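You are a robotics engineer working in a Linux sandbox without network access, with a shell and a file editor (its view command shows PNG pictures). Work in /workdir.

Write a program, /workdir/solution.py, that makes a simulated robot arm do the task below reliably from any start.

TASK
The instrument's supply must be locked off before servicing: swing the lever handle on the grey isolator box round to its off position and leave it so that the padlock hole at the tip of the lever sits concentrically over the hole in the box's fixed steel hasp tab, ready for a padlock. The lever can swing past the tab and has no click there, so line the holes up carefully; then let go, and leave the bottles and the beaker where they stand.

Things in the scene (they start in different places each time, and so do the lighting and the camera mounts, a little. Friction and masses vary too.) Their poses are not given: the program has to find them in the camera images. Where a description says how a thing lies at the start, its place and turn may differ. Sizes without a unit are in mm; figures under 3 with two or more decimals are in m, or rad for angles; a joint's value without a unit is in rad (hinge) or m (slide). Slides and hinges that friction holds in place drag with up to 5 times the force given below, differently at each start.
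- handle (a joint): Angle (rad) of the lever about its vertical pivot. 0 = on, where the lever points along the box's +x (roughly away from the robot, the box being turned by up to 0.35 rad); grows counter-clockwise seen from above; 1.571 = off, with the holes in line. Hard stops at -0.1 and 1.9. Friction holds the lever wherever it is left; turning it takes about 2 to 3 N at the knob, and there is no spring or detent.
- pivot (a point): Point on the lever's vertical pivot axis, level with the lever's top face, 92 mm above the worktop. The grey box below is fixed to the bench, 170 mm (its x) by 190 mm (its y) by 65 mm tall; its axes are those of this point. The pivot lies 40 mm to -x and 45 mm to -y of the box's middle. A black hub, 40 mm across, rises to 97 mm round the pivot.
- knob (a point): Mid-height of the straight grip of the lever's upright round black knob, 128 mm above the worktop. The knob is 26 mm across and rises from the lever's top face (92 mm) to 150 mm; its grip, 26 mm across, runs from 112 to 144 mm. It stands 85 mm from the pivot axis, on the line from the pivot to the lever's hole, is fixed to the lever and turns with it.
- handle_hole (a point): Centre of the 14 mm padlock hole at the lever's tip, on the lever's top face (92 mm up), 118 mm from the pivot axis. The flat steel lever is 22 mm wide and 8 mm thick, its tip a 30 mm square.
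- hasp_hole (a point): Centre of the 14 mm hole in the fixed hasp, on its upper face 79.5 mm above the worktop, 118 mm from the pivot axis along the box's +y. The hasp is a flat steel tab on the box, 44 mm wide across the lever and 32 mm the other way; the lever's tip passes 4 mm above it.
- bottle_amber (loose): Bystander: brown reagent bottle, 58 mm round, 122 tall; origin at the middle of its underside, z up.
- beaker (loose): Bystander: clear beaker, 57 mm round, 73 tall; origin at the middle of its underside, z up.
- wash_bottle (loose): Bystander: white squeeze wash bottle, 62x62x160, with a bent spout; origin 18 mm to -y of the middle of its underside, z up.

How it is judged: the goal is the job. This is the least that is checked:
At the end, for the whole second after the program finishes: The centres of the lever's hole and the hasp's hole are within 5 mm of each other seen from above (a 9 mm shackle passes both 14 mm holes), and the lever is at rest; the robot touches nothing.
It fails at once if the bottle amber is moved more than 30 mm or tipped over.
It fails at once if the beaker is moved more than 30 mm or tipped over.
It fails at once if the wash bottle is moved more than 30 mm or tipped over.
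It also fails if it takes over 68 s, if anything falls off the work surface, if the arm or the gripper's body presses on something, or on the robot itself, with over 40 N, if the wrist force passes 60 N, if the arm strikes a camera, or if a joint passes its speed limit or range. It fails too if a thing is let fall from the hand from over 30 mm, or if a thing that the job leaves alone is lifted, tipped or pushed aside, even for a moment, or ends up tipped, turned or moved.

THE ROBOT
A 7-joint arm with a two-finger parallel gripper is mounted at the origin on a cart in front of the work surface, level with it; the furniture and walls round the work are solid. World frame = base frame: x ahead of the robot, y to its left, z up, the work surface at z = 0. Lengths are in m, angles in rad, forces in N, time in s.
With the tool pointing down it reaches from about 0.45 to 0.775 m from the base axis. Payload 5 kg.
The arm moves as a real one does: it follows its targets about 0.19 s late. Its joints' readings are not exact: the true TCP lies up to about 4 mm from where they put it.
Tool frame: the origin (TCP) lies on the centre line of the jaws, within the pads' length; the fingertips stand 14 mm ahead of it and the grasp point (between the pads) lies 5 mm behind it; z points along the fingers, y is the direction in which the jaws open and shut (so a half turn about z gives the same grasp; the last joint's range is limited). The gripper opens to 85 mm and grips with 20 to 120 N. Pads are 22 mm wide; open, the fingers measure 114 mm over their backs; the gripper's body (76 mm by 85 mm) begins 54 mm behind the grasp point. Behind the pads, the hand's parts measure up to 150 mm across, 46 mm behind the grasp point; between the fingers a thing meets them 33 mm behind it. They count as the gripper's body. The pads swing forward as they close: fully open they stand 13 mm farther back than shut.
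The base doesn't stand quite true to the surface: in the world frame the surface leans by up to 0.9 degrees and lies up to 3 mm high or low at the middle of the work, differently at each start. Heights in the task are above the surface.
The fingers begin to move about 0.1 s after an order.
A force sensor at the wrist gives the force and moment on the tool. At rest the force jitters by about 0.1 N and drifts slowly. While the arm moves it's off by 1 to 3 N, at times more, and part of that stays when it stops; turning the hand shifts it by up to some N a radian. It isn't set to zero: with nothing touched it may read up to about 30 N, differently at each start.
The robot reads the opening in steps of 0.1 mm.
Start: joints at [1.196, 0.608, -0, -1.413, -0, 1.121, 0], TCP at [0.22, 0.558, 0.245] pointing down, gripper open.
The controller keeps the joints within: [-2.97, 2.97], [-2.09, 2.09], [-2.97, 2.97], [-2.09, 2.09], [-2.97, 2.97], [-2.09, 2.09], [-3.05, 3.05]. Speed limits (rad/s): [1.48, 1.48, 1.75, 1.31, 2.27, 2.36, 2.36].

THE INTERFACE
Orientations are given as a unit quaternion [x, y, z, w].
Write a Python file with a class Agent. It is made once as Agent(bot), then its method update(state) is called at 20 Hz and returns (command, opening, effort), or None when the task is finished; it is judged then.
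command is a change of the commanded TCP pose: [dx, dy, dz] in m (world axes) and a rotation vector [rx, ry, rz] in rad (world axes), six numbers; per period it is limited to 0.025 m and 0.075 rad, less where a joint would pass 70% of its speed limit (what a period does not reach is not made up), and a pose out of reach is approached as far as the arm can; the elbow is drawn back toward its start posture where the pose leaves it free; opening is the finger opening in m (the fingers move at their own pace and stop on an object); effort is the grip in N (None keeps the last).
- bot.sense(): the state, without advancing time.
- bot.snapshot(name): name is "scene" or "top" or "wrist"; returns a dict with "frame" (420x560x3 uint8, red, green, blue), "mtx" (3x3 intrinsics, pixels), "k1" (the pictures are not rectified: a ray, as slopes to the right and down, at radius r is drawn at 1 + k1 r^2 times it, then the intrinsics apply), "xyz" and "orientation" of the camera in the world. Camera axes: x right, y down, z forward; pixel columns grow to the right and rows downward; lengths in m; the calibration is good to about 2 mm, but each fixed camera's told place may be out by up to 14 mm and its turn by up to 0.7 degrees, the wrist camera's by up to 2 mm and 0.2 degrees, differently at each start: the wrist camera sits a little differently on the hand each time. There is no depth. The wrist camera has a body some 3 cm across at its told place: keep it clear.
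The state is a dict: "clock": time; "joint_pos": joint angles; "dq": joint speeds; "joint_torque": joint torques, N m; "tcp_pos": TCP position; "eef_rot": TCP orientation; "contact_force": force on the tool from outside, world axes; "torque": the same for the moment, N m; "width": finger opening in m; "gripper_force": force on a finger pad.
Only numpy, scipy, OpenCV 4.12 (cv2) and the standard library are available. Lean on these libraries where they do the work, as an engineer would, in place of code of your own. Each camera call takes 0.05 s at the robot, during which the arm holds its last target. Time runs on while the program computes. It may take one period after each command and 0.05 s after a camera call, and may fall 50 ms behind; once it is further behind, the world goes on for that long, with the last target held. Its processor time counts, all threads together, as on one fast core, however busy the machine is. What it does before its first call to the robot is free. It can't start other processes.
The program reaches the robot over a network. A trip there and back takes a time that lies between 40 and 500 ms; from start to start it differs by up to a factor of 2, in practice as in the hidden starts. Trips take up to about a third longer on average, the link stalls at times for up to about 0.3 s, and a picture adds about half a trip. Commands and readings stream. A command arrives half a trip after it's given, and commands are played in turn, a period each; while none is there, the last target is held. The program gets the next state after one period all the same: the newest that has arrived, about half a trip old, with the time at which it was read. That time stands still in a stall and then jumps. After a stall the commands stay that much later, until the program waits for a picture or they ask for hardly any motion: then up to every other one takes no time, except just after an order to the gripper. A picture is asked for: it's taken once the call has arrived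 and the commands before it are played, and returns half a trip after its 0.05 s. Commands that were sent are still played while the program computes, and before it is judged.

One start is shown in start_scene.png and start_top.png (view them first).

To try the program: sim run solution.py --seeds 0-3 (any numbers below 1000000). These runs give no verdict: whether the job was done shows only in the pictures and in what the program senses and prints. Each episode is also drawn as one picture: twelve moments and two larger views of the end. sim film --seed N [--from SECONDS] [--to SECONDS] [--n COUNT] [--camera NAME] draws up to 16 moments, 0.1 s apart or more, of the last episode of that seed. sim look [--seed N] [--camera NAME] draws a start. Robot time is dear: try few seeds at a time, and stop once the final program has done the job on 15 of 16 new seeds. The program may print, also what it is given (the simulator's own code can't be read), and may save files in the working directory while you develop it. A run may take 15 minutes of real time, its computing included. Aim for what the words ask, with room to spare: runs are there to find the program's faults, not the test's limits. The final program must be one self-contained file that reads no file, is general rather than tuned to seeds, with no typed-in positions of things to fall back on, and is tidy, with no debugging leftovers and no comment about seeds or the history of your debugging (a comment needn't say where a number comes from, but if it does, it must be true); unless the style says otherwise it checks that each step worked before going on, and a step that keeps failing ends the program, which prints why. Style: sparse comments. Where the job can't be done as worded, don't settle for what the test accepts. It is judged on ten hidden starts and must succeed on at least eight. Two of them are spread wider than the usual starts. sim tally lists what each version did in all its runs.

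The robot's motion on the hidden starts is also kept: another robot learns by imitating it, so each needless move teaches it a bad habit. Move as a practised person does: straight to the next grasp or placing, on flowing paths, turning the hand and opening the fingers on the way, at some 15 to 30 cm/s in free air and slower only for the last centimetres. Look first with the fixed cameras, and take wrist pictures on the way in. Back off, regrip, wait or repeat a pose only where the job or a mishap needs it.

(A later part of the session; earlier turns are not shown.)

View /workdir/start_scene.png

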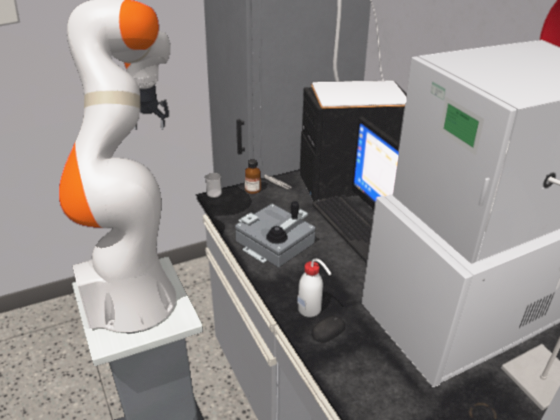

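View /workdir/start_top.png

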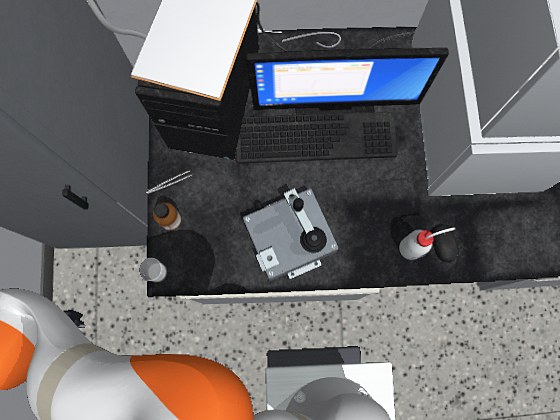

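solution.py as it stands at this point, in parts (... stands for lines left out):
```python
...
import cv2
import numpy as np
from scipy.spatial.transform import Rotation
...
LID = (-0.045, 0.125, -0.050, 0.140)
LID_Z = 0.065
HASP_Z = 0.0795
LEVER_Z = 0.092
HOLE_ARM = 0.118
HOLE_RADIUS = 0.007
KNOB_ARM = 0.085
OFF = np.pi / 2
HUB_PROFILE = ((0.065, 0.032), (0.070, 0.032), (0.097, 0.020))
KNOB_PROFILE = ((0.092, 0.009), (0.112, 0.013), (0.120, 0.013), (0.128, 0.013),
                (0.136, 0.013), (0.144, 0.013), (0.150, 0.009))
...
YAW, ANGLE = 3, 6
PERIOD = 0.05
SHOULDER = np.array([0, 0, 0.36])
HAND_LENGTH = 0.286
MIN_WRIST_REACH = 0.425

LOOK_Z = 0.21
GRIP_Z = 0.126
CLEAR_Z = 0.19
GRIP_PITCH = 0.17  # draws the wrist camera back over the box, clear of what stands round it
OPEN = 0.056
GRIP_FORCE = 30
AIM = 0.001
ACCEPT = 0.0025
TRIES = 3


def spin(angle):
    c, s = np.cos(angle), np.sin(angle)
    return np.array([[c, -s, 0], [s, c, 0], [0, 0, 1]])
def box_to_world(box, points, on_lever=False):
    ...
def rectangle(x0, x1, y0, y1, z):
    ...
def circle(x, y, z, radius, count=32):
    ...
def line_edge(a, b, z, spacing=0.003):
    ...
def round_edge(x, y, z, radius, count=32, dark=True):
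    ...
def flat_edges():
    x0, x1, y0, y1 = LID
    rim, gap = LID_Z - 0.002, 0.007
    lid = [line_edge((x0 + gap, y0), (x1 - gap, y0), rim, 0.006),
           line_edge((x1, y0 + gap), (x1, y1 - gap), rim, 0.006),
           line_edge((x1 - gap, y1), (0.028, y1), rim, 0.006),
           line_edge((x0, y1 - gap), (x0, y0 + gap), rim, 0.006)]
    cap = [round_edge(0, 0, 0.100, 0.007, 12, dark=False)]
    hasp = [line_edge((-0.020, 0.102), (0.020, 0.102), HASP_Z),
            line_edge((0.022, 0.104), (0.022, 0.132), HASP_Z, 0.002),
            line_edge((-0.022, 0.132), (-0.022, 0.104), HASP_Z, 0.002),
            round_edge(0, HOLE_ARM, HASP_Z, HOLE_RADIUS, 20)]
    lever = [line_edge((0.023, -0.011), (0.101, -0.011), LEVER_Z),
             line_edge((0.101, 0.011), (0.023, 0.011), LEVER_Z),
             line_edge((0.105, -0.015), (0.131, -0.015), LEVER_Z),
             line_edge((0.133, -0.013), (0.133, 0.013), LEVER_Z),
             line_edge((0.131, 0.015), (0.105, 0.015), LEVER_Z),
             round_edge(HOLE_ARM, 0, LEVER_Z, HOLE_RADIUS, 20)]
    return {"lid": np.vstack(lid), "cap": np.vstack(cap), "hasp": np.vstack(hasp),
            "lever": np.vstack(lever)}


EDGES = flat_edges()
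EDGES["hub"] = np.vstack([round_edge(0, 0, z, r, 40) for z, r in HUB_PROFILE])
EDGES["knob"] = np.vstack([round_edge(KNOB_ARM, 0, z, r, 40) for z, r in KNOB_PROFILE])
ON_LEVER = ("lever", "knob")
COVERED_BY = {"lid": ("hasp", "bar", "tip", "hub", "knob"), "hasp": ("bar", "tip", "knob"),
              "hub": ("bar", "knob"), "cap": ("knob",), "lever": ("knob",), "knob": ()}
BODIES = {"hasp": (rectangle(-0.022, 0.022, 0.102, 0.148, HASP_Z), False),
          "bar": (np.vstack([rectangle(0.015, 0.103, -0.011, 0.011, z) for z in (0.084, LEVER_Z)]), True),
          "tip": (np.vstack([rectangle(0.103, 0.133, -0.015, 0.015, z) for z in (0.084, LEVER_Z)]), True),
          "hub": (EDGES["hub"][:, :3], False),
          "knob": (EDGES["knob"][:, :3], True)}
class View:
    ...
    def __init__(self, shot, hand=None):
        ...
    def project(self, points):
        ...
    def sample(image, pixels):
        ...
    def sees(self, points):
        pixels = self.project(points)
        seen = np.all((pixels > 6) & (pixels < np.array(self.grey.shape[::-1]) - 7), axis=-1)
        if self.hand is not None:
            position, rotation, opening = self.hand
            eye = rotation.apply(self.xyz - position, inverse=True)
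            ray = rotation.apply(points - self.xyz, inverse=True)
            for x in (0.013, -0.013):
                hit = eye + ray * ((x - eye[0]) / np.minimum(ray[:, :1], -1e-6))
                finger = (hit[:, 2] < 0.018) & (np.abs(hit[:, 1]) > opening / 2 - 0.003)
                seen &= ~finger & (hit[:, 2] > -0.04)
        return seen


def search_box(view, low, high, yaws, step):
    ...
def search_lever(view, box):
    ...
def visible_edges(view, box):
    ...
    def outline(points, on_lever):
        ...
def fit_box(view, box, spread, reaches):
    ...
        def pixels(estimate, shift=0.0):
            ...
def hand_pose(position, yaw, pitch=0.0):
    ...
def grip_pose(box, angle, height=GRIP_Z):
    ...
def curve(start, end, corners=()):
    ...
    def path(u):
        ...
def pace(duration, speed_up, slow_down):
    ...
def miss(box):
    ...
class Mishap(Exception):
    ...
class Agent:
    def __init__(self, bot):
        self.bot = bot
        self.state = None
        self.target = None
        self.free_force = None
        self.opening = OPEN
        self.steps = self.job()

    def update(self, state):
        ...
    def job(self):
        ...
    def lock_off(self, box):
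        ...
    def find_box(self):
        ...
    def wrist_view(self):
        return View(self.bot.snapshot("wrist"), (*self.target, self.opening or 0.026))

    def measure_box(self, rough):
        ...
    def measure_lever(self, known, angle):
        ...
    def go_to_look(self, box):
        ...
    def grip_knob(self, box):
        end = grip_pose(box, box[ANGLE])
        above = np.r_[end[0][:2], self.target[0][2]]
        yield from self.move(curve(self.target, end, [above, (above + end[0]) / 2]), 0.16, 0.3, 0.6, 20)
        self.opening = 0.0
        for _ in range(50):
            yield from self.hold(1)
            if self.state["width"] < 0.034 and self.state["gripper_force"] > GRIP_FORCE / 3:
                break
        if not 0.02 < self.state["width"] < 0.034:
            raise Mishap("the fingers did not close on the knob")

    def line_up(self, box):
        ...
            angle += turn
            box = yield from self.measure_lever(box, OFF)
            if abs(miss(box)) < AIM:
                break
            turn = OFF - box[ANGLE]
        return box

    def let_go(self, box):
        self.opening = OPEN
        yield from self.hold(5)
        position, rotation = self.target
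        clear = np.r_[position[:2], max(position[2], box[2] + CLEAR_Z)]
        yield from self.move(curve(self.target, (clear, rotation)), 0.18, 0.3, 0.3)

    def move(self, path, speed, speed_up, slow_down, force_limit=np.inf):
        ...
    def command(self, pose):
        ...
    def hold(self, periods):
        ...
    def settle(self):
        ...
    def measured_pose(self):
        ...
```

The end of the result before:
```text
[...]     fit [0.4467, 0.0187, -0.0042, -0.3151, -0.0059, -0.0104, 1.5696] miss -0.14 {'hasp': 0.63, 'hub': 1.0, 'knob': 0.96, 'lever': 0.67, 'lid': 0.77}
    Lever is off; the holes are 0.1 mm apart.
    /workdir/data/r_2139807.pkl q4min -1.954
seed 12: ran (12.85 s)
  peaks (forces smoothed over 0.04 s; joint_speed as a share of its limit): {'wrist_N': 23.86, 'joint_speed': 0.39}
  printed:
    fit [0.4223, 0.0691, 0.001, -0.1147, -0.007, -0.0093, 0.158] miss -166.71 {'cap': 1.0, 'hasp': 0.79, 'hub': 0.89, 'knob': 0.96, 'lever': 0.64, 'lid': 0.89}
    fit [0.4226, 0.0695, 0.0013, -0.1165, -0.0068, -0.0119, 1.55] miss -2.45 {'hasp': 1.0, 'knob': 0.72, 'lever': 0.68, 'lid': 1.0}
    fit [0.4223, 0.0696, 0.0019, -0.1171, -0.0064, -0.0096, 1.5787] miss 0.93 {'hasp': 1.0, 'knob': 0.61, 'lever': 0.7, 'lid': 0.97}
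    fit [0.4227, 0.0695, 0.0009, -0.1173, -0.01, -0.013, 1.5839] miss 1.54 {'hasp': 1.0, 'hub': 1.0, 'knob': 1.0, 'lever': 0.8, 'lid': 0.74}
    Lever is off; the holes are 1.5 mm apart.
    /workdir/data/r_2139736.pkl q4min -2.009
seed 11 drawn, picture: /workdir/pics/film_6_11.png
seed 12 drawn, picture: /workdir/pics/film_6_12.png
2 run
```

```bash
cd /workdir; cat > tr.py <<'E'
import sys,pickle,numpy as np
np.set_printoptions(precision=1,suppress=True,linewidth=170,floatmode='fixed')
from scipy.spatial.transform import Rotation as R
L=pickle.load(open(sys.argv[1],'rb'));f0=L['st'][0][0]['contact_force'];b=L['fits'][0]['out']
for st,t,o,n in L['st'][::int(sys.argv[2])]:
    if n<2 or st['clock']>float(sys.argv[3]):continue
    d=st['tcp_pos'][:2]-b[:2];a=np.arctan2(d[1],d[0]);r=R.from_euler('z',-a);e=t[0][:2]-b[:2]
    print('%.2f n%d cmd a %.3f r %.1f z %.1f| a %.3f r %.1f z %.1f'%(st['clock'],n,np.arctan2(e[1],e[0])-b[3],np.hypot(*e)*1e3,t[0][2]*1e3,a-b[3],np.hypot(*d)*1e3,st['tcp_pos'][2]*1e3),'F',r.apply(st['contact_force']-f0),'M',r.apply(st['torque']),'w %.1f g %.0f'%(st['width']*1e3,st['gripper_force']),o)
E
python3 tr.py data/r_2139807.pkl 2 11.5; echo; python3 tr.py data/r_2139736.pkl 2 13
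cat > show.py <<'E'
import sys,pickle,cv2,numpy as np
from solution import *
def panel(L,k,size=200,z=3):
    f=L['fits'][k];s=L['shots'][f['shot']];v=View(s,f['hand']);e,p=visible_edges(v,f['out']);at=v.project(box_to_world(f['out'],e[:,:3],np.isin(p,ON_LEVER)))
    c=np.clip((v.project(box_to_world(f['out'],[0,.11,.08]))-size/2).astype(int),0,[560-size,420-size])
    im=cv2.resize(s['frame'][c[1]:c[1]+size,c[0]:c[0]+size,::-1],None,fx=z,fy=z,interpolation=cv2.INTER_CUBIC)
    for a,q in zip(at,p):
        x=((a-c+.5)*z-.5)*16;cv2.circle(im,(int(x[0]),int(x[1])),16,(0,0,255) if q in ON_LEVER else (0,160,0),-1,cv2.LINE_AA,4)
    cv2.putText(im,'%.1f'%(miss(f['out'])*1e3),(5,25),0,.8,(0,255,255),2)
    return im
if __name__=='__main__':
    I=[]
    for n in sys.argv[1:]:
        L=pickle.load(open(n,'rb'));I.append(np.hstack([panel(L,k) for k in (1,-2,-1)]))
    cv2.imwrite('m.png',np.vstack(I))
E
python3 show.py data/r_2139807.pkl data/r_2139736.pkl
```

View /workdir/m.png

```text
3.69 n2 cmd a 0.967 r 30.3 z 210.0| a 1.016 r 30.1 z 210.1 F [-0.2  0.4  0.1] M [-0.0  0.0  0.0] w 56.1 g 0 0.056
3.72 n2 cmd a 0.743 r 33.4 z 209.7| a 1.016 r 30.1 z 210.0 F [-0.1  0.3 -0.0] M [-0.0  0.0  0.0] w 56.1 g 0 0.056
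3.94 n2 cmd a 0.459 r 41.6 z 208.2| a 1.010 r 30.0 z 210.0 F [-0.0  0.2  0.1] M [-0.0  0.0  0.0] w 56.1 g 0 0.056
4.04 n2 cmd a 0.280 r 51.9 z 204.7| a 1.010 r 30.0 z 210.0 F [0.0 0.2 0.0] M [-0.0  0.0  0.0] w 56.1 g 0 0.056
4.16 n2 cmd a 0.174 r 62.1 z 198.7| a 1.010 r 30.1 z 210.0 F [-0.1  0.2 -0.1] M [-0.0  0.0  0.0] w 56.1 g 0 0.056
4.25 n2 cmd a 0.108 r 71.1 z 189.4| a 0.992 r 30.2 z 210.0 F [ 0.0  1.1 -0.3] M [0.0 0.0 0.0] w 56.1 g 0 0.056
4.33 n2 cmd a 0.069 r 77.9 z 176.1| a 0.911 r 31.0 z 210.0 F [-0.5  0.5 -0.6] M [0.0 0.0 0.1] w 56.1 g 0 0.056
4.40 n2 cmd a 0.051 r 81.6 z 161.1| a 0.786 r 32.8 z 209.7 F [0.1 1.1 0.3] M [0.0 0.0 0.0] w 56.1 g 0 0.056
4.46 n2 cmd a 0.044 r 83.0 z 146.8| a 0.649 r 35.7 z 209.1 F [-0.5  1.1  0.7] M [0.0 0.1 0.0] w 56.1 g 0 0.056
4.63 n2 cmd a 0.043 r 83.3 z 135.2| a 0.311 r 50.3 z 204.1 F [-1.3  0.3  0.9] M [-0.0  0.1  0.0] w 56.1 g 0 0.056
4.73 n2 cmd a 0.042 r 83.4 z 127.4| a 0.201 r 59.9 z 198.2 F [-1.4  0.4  0.4] M [-0.0  0.1  0.0] w 56.1 g 0 0.056
4.85 n2 cmd a 0.042 r 83.4 z 123.5| a 0.122 r 70.0 z 187.1 F [0.2 0.1 0.7] M [-0.0  0.1  0.0] w 56.1 g 0 0.056
4.94 n2 cmd a 0.042 r 83.4 z 122.4| a 0.087 r 75.9 z 175.7 F [ 1.4 -0.5  0.2] M [-0.0  0.1  0.0] w 56.1 g 0 0.056
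5.01 n2 cmd a 0.042 r 83.4 z 122.4| a 0.070 r 78.9 z 166.6 F [ 0.3 -1.4 -0.1] M [-0.0  0.1  0.0] w 56.1 g 0 0.0
5.11 n2 cmd a 0.042 r 83.4 z 122.4| a 0.056 r 81.5 z 153.0 F [-1.3  0.3  0.5] M [-0.0  0.2  0.0] w 56.1 g 0 0.0
5.25 n2 cmd a 0.042 r 83.4 z 122.4| a 0.047 r 82.9 z 137.1 F [-0.4 -0.1 -0.3] M [-0.0  0.2  0.0] w 56.1 g 0 0.0
5.35 n2 cmd a 0.042 r 83.4 z 122.4| a 0.045 r 83.2 z 129.7 F [-0.5  0.6 -0.6] M [-0.0  0.2  0.0] w 56.1 g 0 0.0
5.42 n2 cmd a 0.042 r 83.4 z 122.4| a 0.044 r 83.3 z 126.5 F [-0.5  0.3 -0.6] M [-0.0  0.2  0.0] w 56.1 g 0 0.0
5.53 n2 cmd a 0.042 r 83.4 z 122.4| a 0.043 r 83.4 z 123.9 F [-0.2  0.4 -0.3] M [-0.0  0.2  0.0] w 56.1 g 0 0.0
5.63 n2 cmd a 0.042 r 83.4 z 122.4| a 0.043 r 83.4 z 122.9 F [-0.4  0.3 -0.2] M [-0.0  0.2  0.0] w 41.5 g 0 0.0
5.72 n2 cmd a 0.042 r 83.4 z 122.4| a 0.043 r 83.4 z 122.6 F [0.5 5.4 5.5] M [ 1.1 -0.2  0.2] w 27.8 g 3 0.0
5.83 n2 cmd a 0.051 r 83.4 z 122.4| a 0.045 r 83.6 z 122.7 F [-3.6  1.6 12.1] M [0.3 0.4 0.0] w 25.3 g 32 0.0
5.95 n2 cmd a 0.105 r 83.4 z 122.4| a 0.045 r 83.6 z 122.7 F [-4.1  1.5 13.3] M [0.3 0.5 0.0] w 25.3 g 32 0.0
6.05 n2 cmd a 0.204 r 83.5 z 122.3| a 0.045 r 83.6 z 122.7 F [-4.2  1.5 13.8] M [0.3 0.5 0.0] w 25.3 g 32 0.0
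6.14 n2 cmd a 0.311 r 83.5 z 122.3| a 0.045 r 83.6 z 122.7 F [-4.3  1.5 13.8] M [0.3 0.5 0.0] w 25.3 g 32 0.0
6.24 n2 cmd a 0.419 r 83.6 z 122.2| a 0.045 r 83.6 z 122.7 F [-4.3  1.3 13.9] M [0.2 0.5 0.0] w 25.3 g 32 0.0
6.34 n2 cmd a 0.526 r 83.7 z 122.2| a 0.046 r 83.6 z 122.7 F [-4.2 -3.5 14.7] M [-0.6  0.5 -0.2] w 25.3 g 33 0.0
6.43 n2 cmd a 0.633 r 83.8 z 122.1| a 0.063 r 83.6 z 122.7 F [-3.9 -2.9 14.6] M [-0.5  0.4 -0.3] w 25.3 g 33 0.0
6.53 n2 cmd a 0.740 r 83.9 z 122.0| a 0.116 r 83.7 z 122.7 F [-1.1 -2.9 14.6] M [-0.6 -0.2 -0.3] w 25.3 g 32 0.0
6.65 n2 cmd a 0.847 r 84.1 z 121.9| a 0.214 r 83.9 z 122.7 F [ 4.3 -2.1 13.2] M [-0.7 -1.0 -0.3] w 25.3 g 32 0.0
6.73 n2 cmd a 0.954 r 84.2 z 121.8| a 0.296 r 84.1 z 122.7 F [ 8.5 -1.6 11.2] M [-0.7 -1.6 -0.3] w 25.3 g 32 0.0
6.86 n2 cmd a 1.060 r 84.4 z 121.7| a 0.425 r 84.4 z 122.7 F [12.8 -2.0  7.8] M [-0.8 -2.4 -0.4] w 25.3 g 32 0.0
6.94 n2 cmd a 1.166 r 84.5 z 121.6| a 0.513 r 84.7 z 122.7 F [16.9 -3.4  6.1] M [-0.8 -2.9 -0.4] w 25.3 g 32 0.0
7.03 n2 cmd a 1.272 r 84.7 z 121.5| a 0.601 r 84.9 z 122.6 F [18.0 -2.5  3.5] M [-0.9 -3.3 -0.4] w 25.3 g 31 0.0
7.10 n2 cmd a 1.373 r 84.9 z 121.4| a 0.680 r 85.2 z 122.6 F [20.2 -2.8  1.5] M [-0.9 -3.8 -0.3] w 25.3 g 31 0.0
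7.22 n2 cmd a 1.458 r 85.0 z 121.3| a 0.813 r 85.5 z 122.6 F [25.3 -3.0 -2.3] M [-1.0 -4.5 -0.4] w 25.3 g 31 0.0
7.35 n2 cmd a 1.523 r 85.1 z 121.2| a 0.946 r 85.9 z 122.4 F [28.7 -3.3 -6.6] M [-1.1 -5.0 -0.3] w 25.3 g 31 0.0
7.38 n2 cmd a 1.564 r 85.2 z 121.2| a 0.980 r 86.0 z 122.4 F [30.3 -3.1 -7.1] M [-1.1 -5.2 -0.3] w 25.3 g 31 0.0
7.46 n2 cmd a 1.584 r 85.2 z 121.2| a 1.060 r 86.2 z 122.3 F [32.2 -4.1 -7.1] M [-1.2 -5.7 -0.3] w 25.3 g 31 0.0
7.56 n2 cmd a 1.589 r 85.2 z 121.2| a 1.165 r 86.5 z 122.3 F [35.0 -4.3 -8.2] M [-1.3 -6.2 -0.3] w 25.3 g 30 0.0
7.76 n2 cmd a 1.589 r 85.2 z 121.2| a 1.362 r 87.0 z 122.1 F [39.2 -5.3 -7.7] M [-1.4 -6.9 -0.3] w 25.3 g 30 0.0
7.86 n3 cmd a 1.589 r 85.2 z 121.2| a 1.441 r 87.2 z 122.0 F [39.7 -6.0 -8.2] M [-1.5 -7.1 -0.2] w 25.3 g 30 0.0
8.53 n3 cmd a 1.589 r 85.2 z 121.2| a 1.578 r 87.7 z 121.9 F [40.2 -6.5 -6.2] M [-1.6 -7.2 -0.1] w 25.3 g 31 0.0
8.60 n3 cmd a 1.589 r 85.2 z 121.2| a 1.578 r 87.7 z 121.9 F [40.3 -6.6 -6.2] M [-1.6 -7.2 -0.2] w 25.3 g 31 0.0
8.73 n3 cmd a 1.589 r 85.2 z 121.2| a 1.578 r 87.7 z 121.9 F [40.5 -6.5 -6.2] M [-1.6 -7.2 -0.2] w 25.3 g 31 0.0
8.82 n3 cmd a 1.589 r 85.2 z 121.2| a 1.578 r 87.7 z 121.9 F [40.5 -6.6 -6.3] M [-1.7 -7.2 -0.2] w 25.3 g 31 0.0
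8.92 n3 cmd a 1.589 r 85.2 z 121.2| a 1.578 r 87.7 z 121.9 F [39.7 -6.7 -6.1] M [-1.7 -7.1 -0.1] w 25.3 g 31 0.0
9.03 n3 cmd a 1.589 r 85.2 z 121.2| a 1.578 r 87.7 z 121.9 F [39.7 -6.8 -6.1] M [-1.7 -7.1 -0.1] w 25.3 g 31 0.0
9.11 n3 cmd a 1.589 r 85.2 z 121.2| a 1.578 r 87.7 z 121.9 F [39.7 -6.7 -6.2] M [-1.7 -7.1 -0.1] w 25.3 g 31 0.0
9.22 n3 cmd a 1.589 r 85.2 z 121.2| a 1.578 r 87.8 z 121.9 F [40.4 -6.4 -5.9] M [-1.6 -7.2 -0.1] w 25.3 g 31 0.056
9.31 n3 cmd a 1.589 r 85.2 z 121.2| a 1.578 r 87.8 z 121.9 F [40.7 -6.3 -5.8] M [-1.6 -7.3 -0.1] w 25.3 g 31 0.056
9.41 n3 cmd a 1.589 r 85.2 z 121.3| a 1.578 r 87.7 z 121.9 F [40.7 -6.2 -5.9] M [-1.6 -7.3 -0.1] w 25.3 g 31 0.056
9.53 n3 cmd a 1.589 r 85.2 z 125.4| a 1.579 r 87.8 z 121.9 F [40.6 -6.3 -5.9] M [-1.6 -7.3 -0.1] w 25.3 g 31 0.056
9.63 n3 cmd a 1.589 r 85.2 z 137.3| a 1.589 r 85.6 z 121.3 F [-0.6  0.1 -0.3] M [-0.0  0.3  0.0] w 36.1 g 0 0.056
9.72 n3 cmd a 1.589 r 85.2 z 153.2| a 1.590 r 85.3 z 121.2 F [-0.1 -0.0  0.2] M [-0.0  0.2  0.0] w 48.5 g 0 0.056
9.82 n3 cmd a 1.589 r 85.2 z 169.1| a 1.589 r 85.2 z 121.2 F [-0.0  0.0 -0.0] M [-0.0  0.2  0.0] w 55.9 g 0 0.056
9.92 n3 cmd a 1.589 r 85.2 z 181.0| a 1.590 r 85.2 z 122.0 F [-0.4  0.4 -0.6] M [-0.0  0.2  0.0] w 55.9 g 0 0.056
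10.00 n3 cmd a 1.589 r 85.2 z 185.2| a 1.590 r 85.2 z 125.3 F [ 0.3 -0.0 -1.4] M [-0.0  0.2  0.0] w 55.9 g 0 0.056
10.09 n3 cmd a 1.589 r 85.2 z 185.3| a 1.589 r 85.2 z 133.1 F [ 0.3 -0.9 -0.3] M [-0.0  0.2  0.0] w 55.9 g 0 0.056
10.22 n3 cmd a 1.585 r 84.5 z 185.6| a 1.587 r 85.3 z 150.5 F [-0.2 -0.4 -1.0] M [-0.0  0.2  0.0] w 55.9 g 0 0.056
10.30 n3 cmd a 1.568 r 82.3 z 186.4| a 1.586 r 85.3 z 161.3 F [-0.8 -0.6  0.2] M [-0.0  0.2  0.0] w 55.9 g 0 0.056
10.43 n3 cmd a 1.535 r 78.1 z 188.0| a 1.586 r 85.3 z 175.6 F [ 0.1 -0.0  1.4] M [-0.0  0.2  0.0] w 55.9 g 0 0.056
10.52 n3 cmd a 1.482 r 72.6 z 190.1| a 1.586 r 85.3 z 181.1 F [ 0.3 -0.4  0.6] M [-0.0  0.2  0.0] w 55.9 g 0 0.056
10.62 n3 cmd a 1.414 r 66.7 z 192.5| a 1.587 r 85.1 z 183.9 F [-0.3  0.0  0.3] M [-0.0  0.2  0.0] w 55.9 g 0 0.056
10.72 n3 cmd a 1.333 r 61.1 z 194.9| a 1.581 r 84.2 z 185.1 F [-0.2  0.3 -0.4] M [-0.0  0.2  0.0] w 55.9 g 0 0.056
10.82 n3 cmd a 1.237 r 56.0 z 197.3| a 1.566 r 82.1 z 186.3 F [-0.0  0.7  0.1] M [-0.0  0.2  0.0] w 55.9 g 0 0.056
10.93 n3 cmd a 1.123 r 51.6 z 199.7| a 1.533 r 78.0 z 187.9 F [ 0.2  0.0 -0.6] M [-0.0  0.2  0.0] w 55.9 g 0 0.056
11.03 n3 cmd a 0.999 r 48.2 z 201.9| a 1.493 r 73.6 z 189.6 F [ 0.3 -0.1 -0.5] M [-0.0  0.2  0.0] w 55.9 g 0 0.056
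11.08 n3 cmd a 0.887 r 46.0 z 203.7| a 1.462 r 70.7 z 190.7 F [-0.6  0.8 -0.1] M [-0.0  0.2  0.0] w 55.9 g 0 0.056
11.18 n3 cmd a 0.807 r 44.9 z 204.9| a 1.397 r 65.5 z 192.9 F [-0.2  1.1 -0.2] M [-0.0  0.1  0.0] w 55.9 g 0 0.056
11.32 n3 cmd a 0.766 r 44.5 z 205.5| a 1.286 r 58.5 z 195.9 F [-0.1  0.0  0.1] M [-0.0  0.1  0.0] w 55.9 g 0 0.056
11.42 n3 cmd a 0.754 r 44.3 z 205.7| a 1.183 r 53.9 z 198.3 F [-1.2  1.1 -0.3] M [-0.0  0.1  0.0] w 55.9 g 0 0.056
11.49 n3 cmd a 0.753 r 44.3 z 205.7| a 1.098 r 50.9 z 200.0 F [-0.5  0.6 -0.0] M [-0.0  0.1  0.0] w 55.9 g 0 0.056

2.87 n2 cmd a 0.878 r 49.5 z 210.0| a 1.732 r 115.2 z 216.3 F [ 1.2  0.9 -1.4] M [ 0.1  0.3 -0.1] w 56.1 g 0 0.056
3.76 n2 cmd a 0.804 r 50.6 z 209.9| a 0.882 r 49.5 z 210.0 F [0.0 0.2 0.0] M [-0.2  0.3 -0.1] w 56.1 g 0 0.056
3.85 n2 cmd a 0.625 r 54.8 z 209.0| a 0.881 r 49.5 z 210.0 F [ 0.1  0.4 -0.1] M [-0.2  0.3 -0.1] w 56.1 g 0 0.056
3.98 n2 cmd a 0.446 r 62.0 z 205.6| a 0.881 r 49.5 z 210.0 F [ 0.1  0.3 -0.0] M [-0.2  0.3 -0.1] w 56.1 g 0 0.056
4.08 n2 cmd a 0.321 r 69.5 z 199.3| a 0.880 r 49.5 z 210.0 F [ 0.1  0.4 -0.1] M [-0.2  0.3 -0.1] w 56.1 g 0 0.056
4.17 n2 cmd a 0.238 r 76.5 z 188.5| a 0.880 r 49.6 z 210.0 F [0.1 0.6 0.1] M [-0.2  0.3 -0.1] w 56.1 g 0 0.056
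4.28 n2 cmd a 0.194 r 81.0 z 174.1| a 0.858 r 49.9 z 210.0 F [-0.1  1.5  0.0] M [-0.2  0.3 -0.1] w 56.1 g 0 0.056
4.38 n2 cmd a 0.176 r 83.1 z 159.1| a 0.773 r 51.3 z 209.7 F [ 0.6  0.4 -0.2] M [-0.2  0.2 -0.1] w 56.1 g 0 0.056
4.48 n2 cmd a 0.170 r 83.7 z 145.9| a 0.685 r 53.2 z 209.3 F [-0.2  0.4  0.4] M [-0.2  0.3 -0.1] w 56.1 g 0 0.056
4.58 n2 cmd a 0.169 r 83.9 z 136.2| a 0.586 r 56.3 z 208.1 F [-0.1  0.6  0.6] M [-0.2  0.3 -0.1] w 56.1 g 0 0.056
4.68 n2 cmd a 0.169 r 83.9 z 130.4| a 0.458 r 61.7 z 204.8 F [0.1 0.5 0.4] M [-0.3  0.2 -0.1] w 56.1 g 0 0.056
4.78 n2 cmd a 0.169 r 83.9 z 128.1| a 0.347 r 68.3 z 198.2 F [1.1 0.2 0.4] M [-0.3  0.2 -0.1] w 56.1 g 0 0.056
4.88 n2 cmd a 0.169 r 83.9 z 127.7| a 0.267 r 74.7 z 188.2 F [0.3 0.6 0.7] M [-0.3  0.2 -0.1] w 56.1 g 0 0.056
4.98 n2 cmd a 0.169 r 83.9 z 127.7| a 0.219 r 79.2 z 175.3 F [ 0.2 -0.1 -0.4] M [-0.3  0.3 -0.1] w 56.1 g 0 0.0
5.08 n2 cmd a 0.169 r 83.9 z 127.7| a 0.193 r 81.9 z 161.6 F [-0.7 -0.6 -0.8] M [-0.3  0.3 -0.0] w 56.1 g 0 0.0
5.18 n2 cmd a 0.169 r 83.9 z 127.7| a 0.180 r 83.1 z 149.2 F [-1.1  1.0 -0.9] M [-0.3  0.3 -0.1] w 56.1 g 0 0.0
5.29 n2 cmd a 0.169 r 83.9 z 127.7| a 0.173 r 83.6 z 138.9 F [-0.0  0.2 -0.6] M [-0.3  0.3 -0.0] w 56.1 g 0 0.0
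5.39 n2 cmd a 0.169 r 83.9 z 127.7| a 0.171 r 83.8 z 132.9 F [ 0.1  0.5 -0.9] M [-0.3  0.3 -0.1] w 56.1 g 0 0.0
5.49 n2 cmd a 0.169 r 83.9 z 127.7| a 0.170 r 83.8 z 129.7 F [-0.4  0.2 -0.5] M [-0.3  0.3 -0.0] w 56.1 g 0 0.0
5.57 n2 cmd a 0.169 r 83.9 z 127.7| a 0.169 r 83.9 z 128.7 F [-0.1  0.4 -0.2] M [-0.3  0.3 -0.0] w 51.3 g 0 0.0
5.67 n2 cmd a 0.169 r 83.9 z 127.7| a 0.169 r 83.9 z 128.1 F [ 0.0  0.2 -0.4] M [-0.3  0.3 -0.0] w 36.5 g 0 0.0
5.78 n2 cmd a 0.170 r 83.9 z 127.7| a 0.168 r 83.9 z 128.0 F [-4.1  0.0 10.4] M [-0.7  0.7 -0.0] w 25.2 g 32 0.0
5.88 n2 cmd a 0.197 r 83.9 z 127.7| a 0.169 r 83.9 z 127.9 F [-4.2 -0.2 11.3] M [-0.8  0.8  0.0] w 25.2 g 32 0.0
5.98 n2 cmd a 0.276 r 84.0 z 127.7| a 0.169 r 83.9 z 128.0 F [-4.5 -0.2 11.9] M [-0.8  0.8  0.0] w 25.2 g 32 0.0
6.06 n2 cmd a 0.381 r 84.1 z 127.6| a 0.169 r 83.9 z 127.9 F [-4.6 -0.3 12.2] M [-0.8  0.8  0.0] w 25.2 g 32 0.0
6.16 n2 cmd a 0.487 r 84.2 z 127.5| a 0.169 r 83.9 z 127.9 F [-4.6 -0.3 12.4] M [-0.8  0.8  0.0] w 25.2 g 32 0.0
6.28 n2 cmd a 0.592 r 84.4 z 127.4| a 0.169 r 83.9 z 128.0 F [-4.7 -0.3 12.5] M [-0.8  0.8 -0.0] w 25.2 g 33 0.0
6.38 n2 cmd a 0.698 r 84.5 z 127.3| a 0.170 r 83.9 z 128.0 F [-4.6 -2.0 12.5] M [-1.0  0.8 -0.1] w 25.2 g 33 0.0
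6.48 n2 cmd a 0.803 r 84.6 z 127.2| a 0.189 r 83.9 z 127.9 F [-4.0 -2.0 13.3] M [-1.1  0.8 -0.1] w 25.2 g 33 0.0
6.55 n2 cmd a 0.908 r 84.8 z 127.1| a 0.220 r 84.0 z 127.9 F [-4.8 -1.5 13.5] M [-1.1  0.6 -0.1] w 25.2 g 33 0.0
6.65 n2 cmd a 1.012 r 84.9 z 127.0| a 0.294 r 84.0 z 127.8 F [-2.4 -2.2 16.0] M [-1.0  0.3 -0.2] w 25.2 g 33 0.0
6.78 n2 cmd a 1.117 r 85.1 z 126.9| a 0.411 r 84.2 z 127.8 F [ 0.1 -0.1 15.9] M [-0.9  0.0 -0.3] w 25.2 g 33 0.0
6.89 n2 cmd a 1.222 r 85.3 z 126.8| a 0.530 r 84.3 z 127.7 F [ 1.8  1.4 13.8] M [-0.8 -0.2 -0.3] w 25.2 g 33 0.0
6.99 n2 cmd a 1.324 r 85.4 z 126.7| a 0.634 r 84.5 z 127.6 F [ 3.8  1.8 12.6] M [-0.7 -0.4 -0.4] w 25.2 g 34 0.0
7.03 n2 cmd a 1.417 r 85.5 z 126.6| a 0.669 r 84.6 z 127.5 F [ 3.9  1.5 11.9] M [-0.7 -0.5 -0.4] w 25.2 g 34 0.0
7.14 n2 cmd a 1.491 r 85.6 z 126.5| a 0.792 r 84.8 z 127.5 F [ 5.0  3.0 10.4] M [-0.5 -0.8 -0.5] w 25.2 g 34 0.0
7.27 n2 cmd a 1.543 r 85.7 z 126.5| a 0.923 r 85.0 z 127.3 F [7.3 4.0 7.2] M [-0.4 -1.1 -0.6] w 25.2 g 33 0.0
7.37 n2 cmd a 1.572 r 85.7 z 126.5| a 1.028 r 85.3 z 127.2 F [10.6  3.6  5.2] M [-0.2 -1.4 -0.6] w 25.2 g 33 0.0
7.47 n2 cmd a 1.584 r 85.7 z 126.5| a 1.119 r 85.5 z 127.1 F [12.6  4.0  3.5] M [-0.2 -1.6 -0.6] w 25.2 g 33 0.0
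7.58 n2 cmd a 1.586 r 85.7 z 126.5| a 1.219 r 85.7 z 127.0 F [15.3  3.9  1.9] M [-0.0 -2.1 -0.7] w 25.2 g 33 0.0
7.67 n2 cmd a 1.586 r 85.7 z 126.5| a 1.314 r 86.0 z 126.9 F [17.7  4.6 -0.4] M [ 0.1 -2.5 -0.7] w 25.2 g 33 0.0
8.47 n3 cmd a 1.588 r 85.8 z 126.5| a 1.588 r 86.8 z 126.6 F [22.0  5.5 -3.3] M [ 0.3 -3.2 -0.7] w 25.2 g 32 0.0
8.57 n3 cmd a 1.599 r 85.8 z 126.5| a 1.587 r 86.9 z 126.6 F [22.0  5.5 -3.3] M [ 0.3 -3.2 -0.7] w 25.2 g 32 0.0
8.68 n3 cmd a 1.606 r 85.8 z 126.4| a 1.587 r 86.9 z 126.6 F [22.2  5.5 -3.5] M [ 0.3 -3.3 -0.7] w 25.2 g 32 0.0
8.78 n3 cmd a 1.606 r 85.8 z 126.4| a 1.588 r 86.9 z 126.6 F [22.3  5.4 -3.5] M [ 0.3 -3.2 -0.7] w 25.2 g 32 0.0
8.82 n4 cmd a 1.606 r 85.8 z 126.4| a 1.587 r 86.9 z 126.6 F [22.3  5.4 -3.4] M [ 0.3 -3.3 -0.7] w 25.2 g 32 0.056
9.65 n4 cmd a 1.606 r 85.8 z 126.4| a 1.608 r 86.9 z 126.6 F [22.2  5.4 -3.1] M [ 0.3 -3.3 -0.7] w 25.2 g 32 0.056
9.74 n4 cmd a 1.606 r 85.8 z 126.4| a 1.608 r 86.9 z 126.6 F [22.9  5.5 -3.0] M [ 0.3 -3.4 -0.7] w 25.2 g 32 0.056
9.89 n4 cmd a 1.606 r 85.8 z 127.8| a 1.608 r 86.9 z 126.6 F [22.9  5.3 -3.2] M [ 0.3 -3.4 -0.7] w 25.2 g 32 0.056
9.97 n4 cmd a 1.606 r 85.8 z 135.8| a 1.608 r 86.9 z 126.6 F [23.0  5.4 -3.3] M [ 0.3 -3.4 -0.7] w 25.2 g 32 0.056
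10.07 n4 cmd a 1.606 r 85.8 z 150.6| a 1.609 r 86.7 z 126.5 F [-1.3 -0.6  0.1] M [-0.0  0.5 -0.2] w 27.6 g 0 0.056
10.16 n4 cmd a 1.606 r 85.8 z 166.8| a 1.606 r 85.8 z 126.5 F [-0.0  0.0  0.0] M [ 0.0  0.5 -0.2] w 39.7 g 0 0.056
10.26 n4 cmd a 1.606 r 85.8 z 181.6| a 1.606 r 85.8 z 126.5 F [0.1 0.1 0.0] M [ 0.0  0.5 -0.2] w 54.5 g 0 0.056
10.39 n4 cmd a 1.606 r 85.8 z 189.7| a 1.606 r 85.8 z 126.8 F [ 0.1  0.1 -0.5] M [-0.0  0.5 -0.2] w 55.9 g 0 0.056
10.48 n4 cmd a 1.606 r 85.8 z 191.0| a 1.606 r 85.7 z 128.4 F [0.1 0.1 0.2] M [ 0.0  0.5 -0.2] w 55.9 g 0 0.056
10.58 n4 cmd a 1.606 r 85.8 z 191.0| a 1.606 r 85.8 z 131.2 F [-0.1  0.0 -1.5] M [ 0.0  0.5 -0.2] w 55.9 g 0 0.056
```

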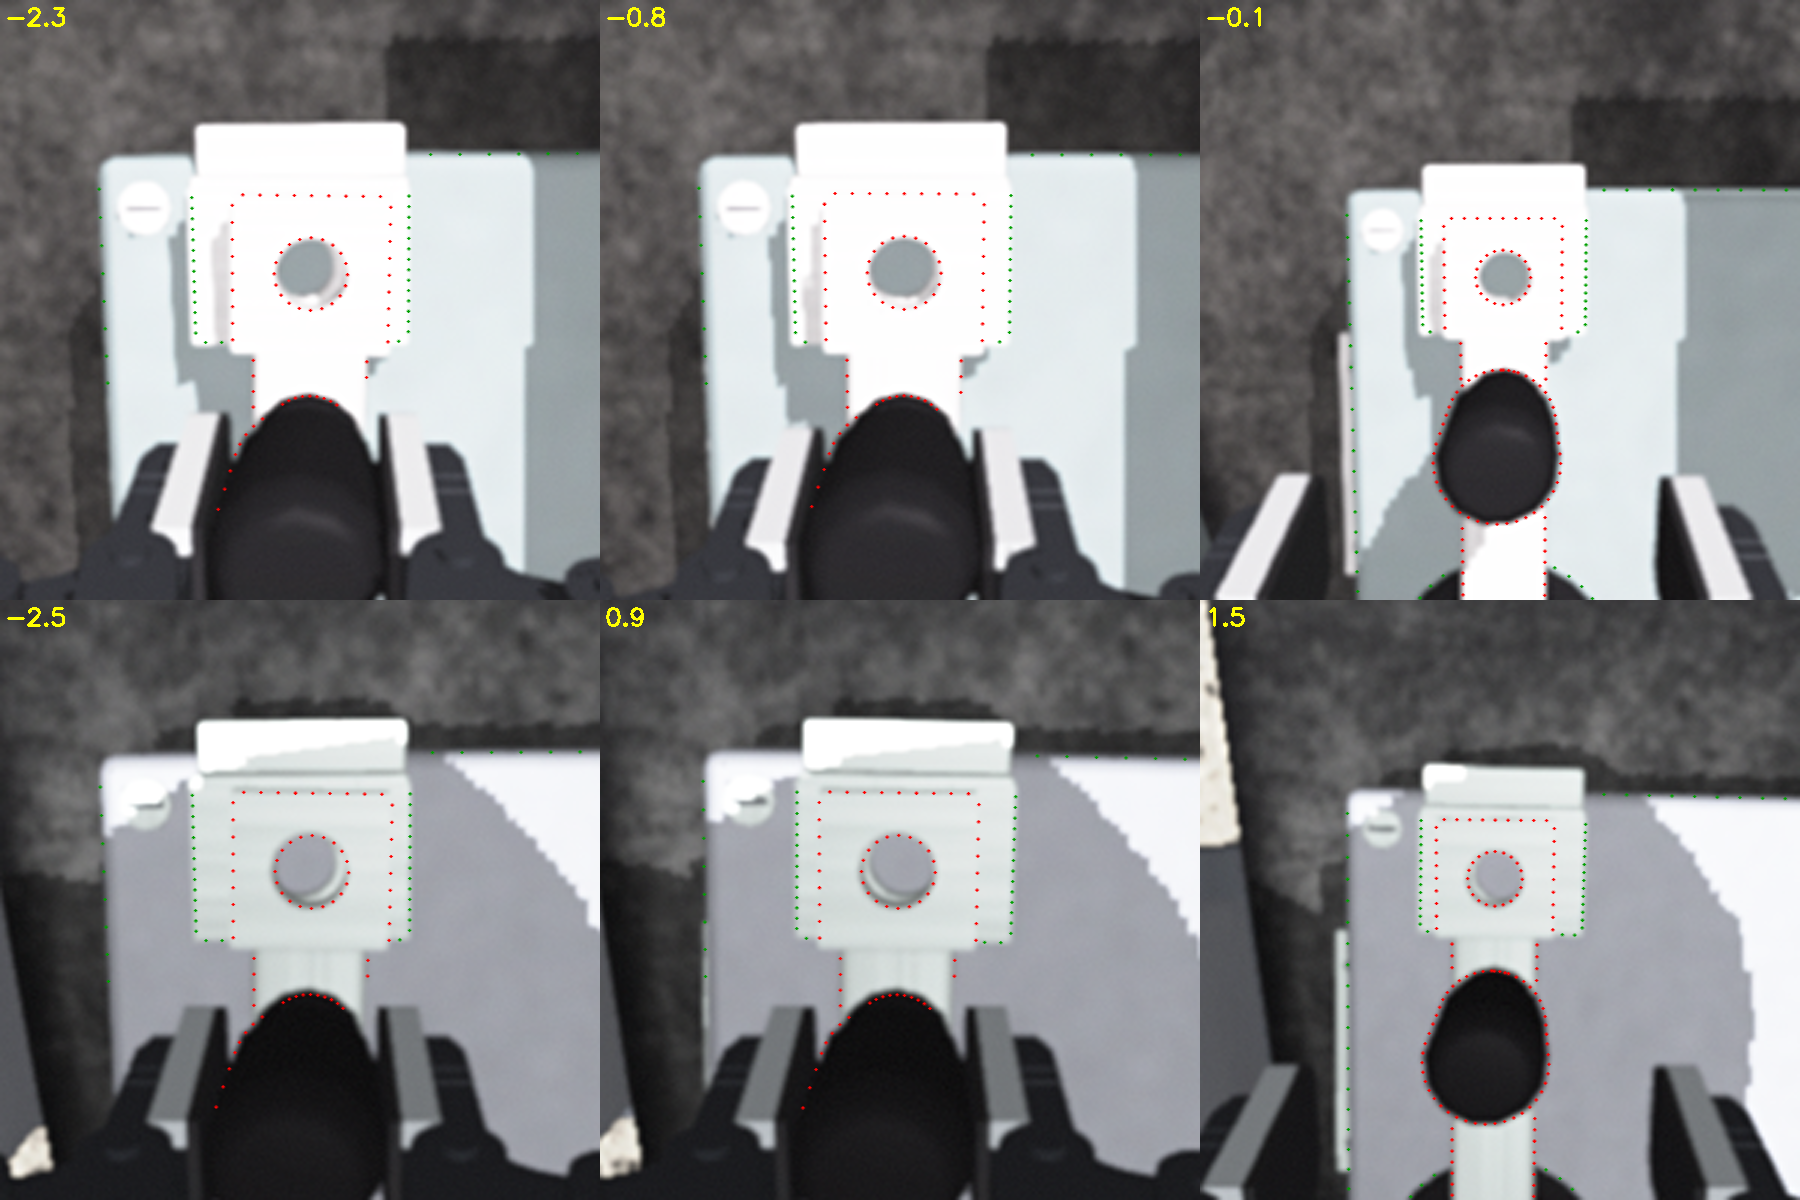

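```bash
cd /workdir; python3 - <<'E'
s=open('solution.py').read()
def rep(a,b):
    global s
    assert s.count(a)==1,a
    s=s.replace(a,b)
rep('"lever": ("knob",)','"lever": ("knob", "hasp")')
rep('COVERED_BY = {','# Steel on steel shows no edge, so the hasp counts as hiding the lever as well.\nCOVERED_BY = {')
rep('''    lever = [line_edge((0.023, -0.011), (0.101, -0.011), LEVER_Z),
             line_edge((0.101, 0.011), (0.023, 0.011), LEVER_Z),''','''    lever = [line_edge((0.023, -0.011), (0.085, -0.011), LEVER_Z),
             line_edge((0.085, 0.011), (0.023, 0.011), LEVER_Z),
             line_edge((0.087, -0.011), (0.101, -0.011), LEVER_Z, 0.001),
             line_edge((0.101, 0.011), (0.087, 0.011), LEVER_Z, 0.001),''')
rep('''            for x in (0.013, -0.013):
                hit = eye + ray * ((x - eye[0]) / np.minimum(ray[:, :1], -1e-6))
                finger = (hit[:, 2] < 0.018) & (np.abs(hit[:, 1]) > opening / 2 - 0.003)
''','''            for x in (0.013, -0.013):
                hit = eye + ray * ((x - eye[0]) / np.minimum(ray[:, :1], -1e-6))
                finger = (hit[:, 2] < 0.018) & (np.abs(hit[:, 1]) > opening / 2 - 0.007)
''')
rep('''OPEN = 0.056
''','''OPEN = 0.056
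CRADLE = 0.0275  # just wider than the knob: clamped, it would load the stiff arm against the pivot
PLAY = 0.012  # the angle by which the hand leads the cradled lever
''')
rep('self.opening or 0.026','self.opening')
a=s.index('        self.opening = 0.0\n');b=s.index('    def let_go')
s=s[:a]+'''        self.opening = CRADLE
        yield from self.hold(6)

    def line_up(self, box):
        angle, lead = box[ANGLE], 0.0
        for _ in range(5):
            play = -np.sign(miss(box)) * PLAY
            turn = OFF - box[ANGLE] + play - lead
            yield from self.move(lambda u: grip_pose(box, angle + turn * u), 0.09, 0.3,
                                 np.clip(abs(turn), 0.3, 0.7), 40)
            angle, lead = angle + turn, play
            box = yield from self.measure_lever(box, OFF)
            if abs(miss(box)) < AIM:
                break
        return box

'''+s[b:]
open('solution.py','w').write(s)
E
cat > refit.py <<'E'
import sys,pickle,numpy as np
from solution import *
for n in sys.argv[1:]:
    L=pickle.load(open(n,'rb'));o=[]
    for f in L['fits']:
        v=View(L['shots'][f['shot']],f['hand']);b,m=fit_box(v,f['prior'],f['spread'],f['reaches'])
        o.append('%.2f(%.2f) l%.1f k%.1f h%.1f'%(miss(b)*1e3,miss(f['out'])*1e3,m.get('lever',0),m.get('knob',0),m.get('hasp',0)))
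    print(n,' | '.join(o[1:]))
E
python3 refit.py data/r_*; cat solution.py wrap.txt > dev.py; sim run dev.py --seeds 11-14
```

```text
data/r_2139736.pkl -1.25(-2.45) l0.5 k1.0 h1.0 | 1.28(0.93) l0.5 k1.0 h1.0 | 1.71(1.54) l0.8 k1.0 h1.0
data/r_2139807.pkl -2.62(-2.32) l1.0 k1.0 h0.6 | -1.92(-1.57) l1.0 k0.8 h0.9 | -1.12(-0.81) l1.0 k0.9 h0.6 | -0.85(-0.14) l1.0 k1.0 h1.0
seed 11: ran (13.81 s)
  peaks (forces smoothed over 0.04 s; joint_speed as a share of its limit): {'wrist_N': 9.72, 'joint_speed': 0.38}
  printed:
    fit [0.4441, 0.0178, -0.0047, -0.3141, -0.0055, -0.0117, 0.0395] miss -180.69 {'cap': 1.0, 'hasp': 0.98, 'hub': 0.97, 'knob': 0.96, 'lever': 0.84, 'lid': 0.9}
    fit [0.446, 0.0189, -0.0041, -0.3167, -0.0045, -0.0099, 1.5511] miss -2.32 {'hasp': 0.61, 'knob': 0.92, 'lever': 1.0, 'lid': 1.0}
    fit [0.4457, 0.0193, -0.0038, -0.32, -0.0047, -0.0107, 1.581] miss 1.21 {'hasp': 0.94, 'knob': 1.0, 'lever': 1.0, 'lid': 0.93}
    fit [0.4458, 0.0193, -0.0038, -0.3222, -0.0054, -0.0111, 1.5838] miss 1.53 {'hasp': 0.94, 'knob': 1.0, 'lever': 1.0, 'lid': 1.0}
    fit [0.4462, 0.019, -0.0043, -0.3206, -0.0055, -0.0114, 1.5725] miss 0.20 {'hasp': 0.53, 'knob': 1.0, 'lever': 1.0, 'lid': 1.0}
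    fit [0.4465, 0.0183, -0.0043, -0.3157, -0.0086, -0.0136, 1.5671] miss -0.43 {'hasp': 1.0, 'hub': 1.0, 'knob': 0.96, 'lever': 1.0, 'lid': 0.78}
    Lever is off; the holes are 0.4 mm apart.
    /workdir/data/r_2140807.pkl q4min -1.957
seed 12: ran (24.87 s)
  peaks (forces smoothed over 0.04 s; joint_speed as a share of its limit): {'wrist_N': 4.29, 'joint_speed': 0.39}
  printed:
    fit [0.4222, 0.069, 0.001, -0.1145, -0.0079, -0.0089, 0.156] miss -166.95 {'cap': 1.0, 'hasp': 0.79, 'hub': 0.92, 'knob': 0.96, 'lever': 0.72, 'lid': 0.89}
    fit [0.4222, 0.0699, 0.0017, -0.1201, -0.0093, -0.0116, 1.5408] miss -3.54 {'hasp': 1.0, 'knob': 0.82, 'lever': 0.69, 'lid': 1.0}
    fit [0.4217, 0.0702, 0.0021, -0.1228, -0.0091, -0.0106, 1.5713] miss 0.06 {'hasp': 1.0, 'knob': 0.82, 'lever': 0.69, 'lid': 1.0}
    fit [0.4227, 0.0694, 0.001, -0.1168, -0.0111, -0.0121, 1.5923] miss 2.53 {'hasp': 1.0, 'hub': 1.0, 'knob': 1.0, 'lever': 0.8, 'lid': 0.77}
    fit [0.4222, 0.07, 0.0015, -0.1217, -0.0099, -0.0126, 1.5575] miss -1.57 {'hasp': 1.0, 'knob': 1.0, 'lever': 0.5, 'lid': 1.0}
    fit [0.4219, 0.0701, 0.0021, -0.1212, -0.0091, -0.0107, 1.5551] miss -1.85 {'hasp': 1.0, 'knob': 0.73, 'lever': 0.69, 'lid': 0.97}
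    fit [0.4218, 0.0703, 0.0021, -0.122, -0.009, -0.0103, 1.5743] miss 0.42 {'hasp': 1.0, 'knob': 0.82, 'lever': 0.69, 'lid': 0.87}
    fit [0.4227, 0.0696, 0.0012, -0.117, -0.0109, -0.0116, 1.5921] miss 2.52 {'hasp': 1.0, 'hub': 1.0, 'knob': 1.0, 'lever': 0.8, 'lid': 0.73}
    fit [0.4223, 0.07, 0.0016, -0.1214, -0.0099, -0.0127, 1.5577] miss -1.54 {'hasp': 1.0, 'knob': 1.0, 'lever': 0.5, 'lid': 1.0}
    fit [0.4219, 0.0701, 0.0021, -0.1212, -0.0091, -0.0106, 1.5548] miss -1.89 {'hasp': 1.0, 'knob': 0.73, 'lever': 0.69, 'lid': 0.97}
    fit [0.4218, 0.0703, 0.0022, -0.1223, -0.009, -0.0105, 1.574] miss 0.38 {'hasp': 1.0, 'knob': 0.91, 'lever': 0.69, 'lid': 0.93}
    fit [0.4227, 0.0696, 0.0012, -0.117, -0.0106, -0.0117, 1.5926] miss 2.57 {'hasp': 1.0, 'hub': 1.0, 'knob': 1.0, 'lever': 0.8, 'lid': 0.73}
    Giving up: the holes were not lined up in 3 tries.
    /workdir/data/r_2140918.pkl q4min -2.011
seed 13: ran (11.57 s)
  peaks (forces smoothed over 0.04 s; joint_speed as a share of its limit): {'wrist_N': 11.78, 'joint_speed': 0.37}
  printed:
    fit [0.474, 0.1743, 0.0014, 0.3724, 0.0004, 0.004, -0.0063] miss -186.10 {'cap': 1.0, 'hasp': 0.82, 'hub': 1.0, 'knob': 1.0, 'lever': 0.89, 'lid': 0.88}
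    fit [0.4734, 0.1762, 0.0022, 0.3707, 0.001, 0.004, 1.5328] miss -4.48 {'hasp': 0.67, 'knob': 1.0, 'lever': 1.0, 'lid': 1.0}
    fit [0.4734, 0.1763, 0.002, 0.3701, 0.0009, 0.0038, 1.5729] miss 0.25 {'hasp': 0.5, 'knob': 1.0, 'lever': 0.89, 'lid': 0.97}
    fit [0.4739, 0.1766, 0.0015, 0.3723, 0.0016, 0.0035, 1.5817] miss 1.28 {'hasp': 0.58, 'hub': 1.0, 'knob': 1.0, 'lever': 1.0, 'lid': 0.83}
    Lever is off; the holes are 1.3 mm apart.
    /workdir/data/r_2140773.pkl q4min -1.810
seed 14: ran (11.77 s)
  peaks (forces smoothed over 0.04 s; joint_speed as a share of its limit): {'wrist_N': 5.13, 'joint_speed': 0.38}
  printed:
    fit [0.4922, -0.015, 0.0001, 0.5666, -0.0066, -0.0078, 0.3301] miss -146.41 {'cap': 1.0, 'hasp': 0.98, 'hub': 0.97, 'knob': 1.0, 'lever': 0.88, 'lid': 0.95}
    fit [0.4919, -0.0137, 0.0005, 0.5598, -0.007, -0.0093, 1.5477] miss -2.73 {'hasp': 1.0, 'knob': 0.92, 'lever': 0.65, 'lid': 1.0}
    fit [0.4918, -0.0136, 0.0005, 0.559, -0.0071, -0.0094, 1.5744] miss 0.43 {'hasp': 1.0, 'knob': 0.91, 'lever': 0.65, 'lid': 0.93}
    fit [0.4928, -0.0136, -0.0, 0.5646, -0.008, -0.0105, 1.5898] miss 2.24 {'hasp': 1.0, 'hub': 1.0, 'knob': 1.0, 'lever': 0.93, 'lid': 0.78}
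    Lever is off; the holes are 2.2 mm apart.
    /workdir/data/r_2140764.pkl q4min -1.913
seed 11 drawn, picture: /workdir/pics/film_10_11.png
seed 12 drawn, picture: /workdir/pics/film_10_12.png
seed 13 drawn, picture: /workdir/pics/film_10_13.png
seed 14 drawn, picture: /workdir/pics/film_10_14.png
4 run
```

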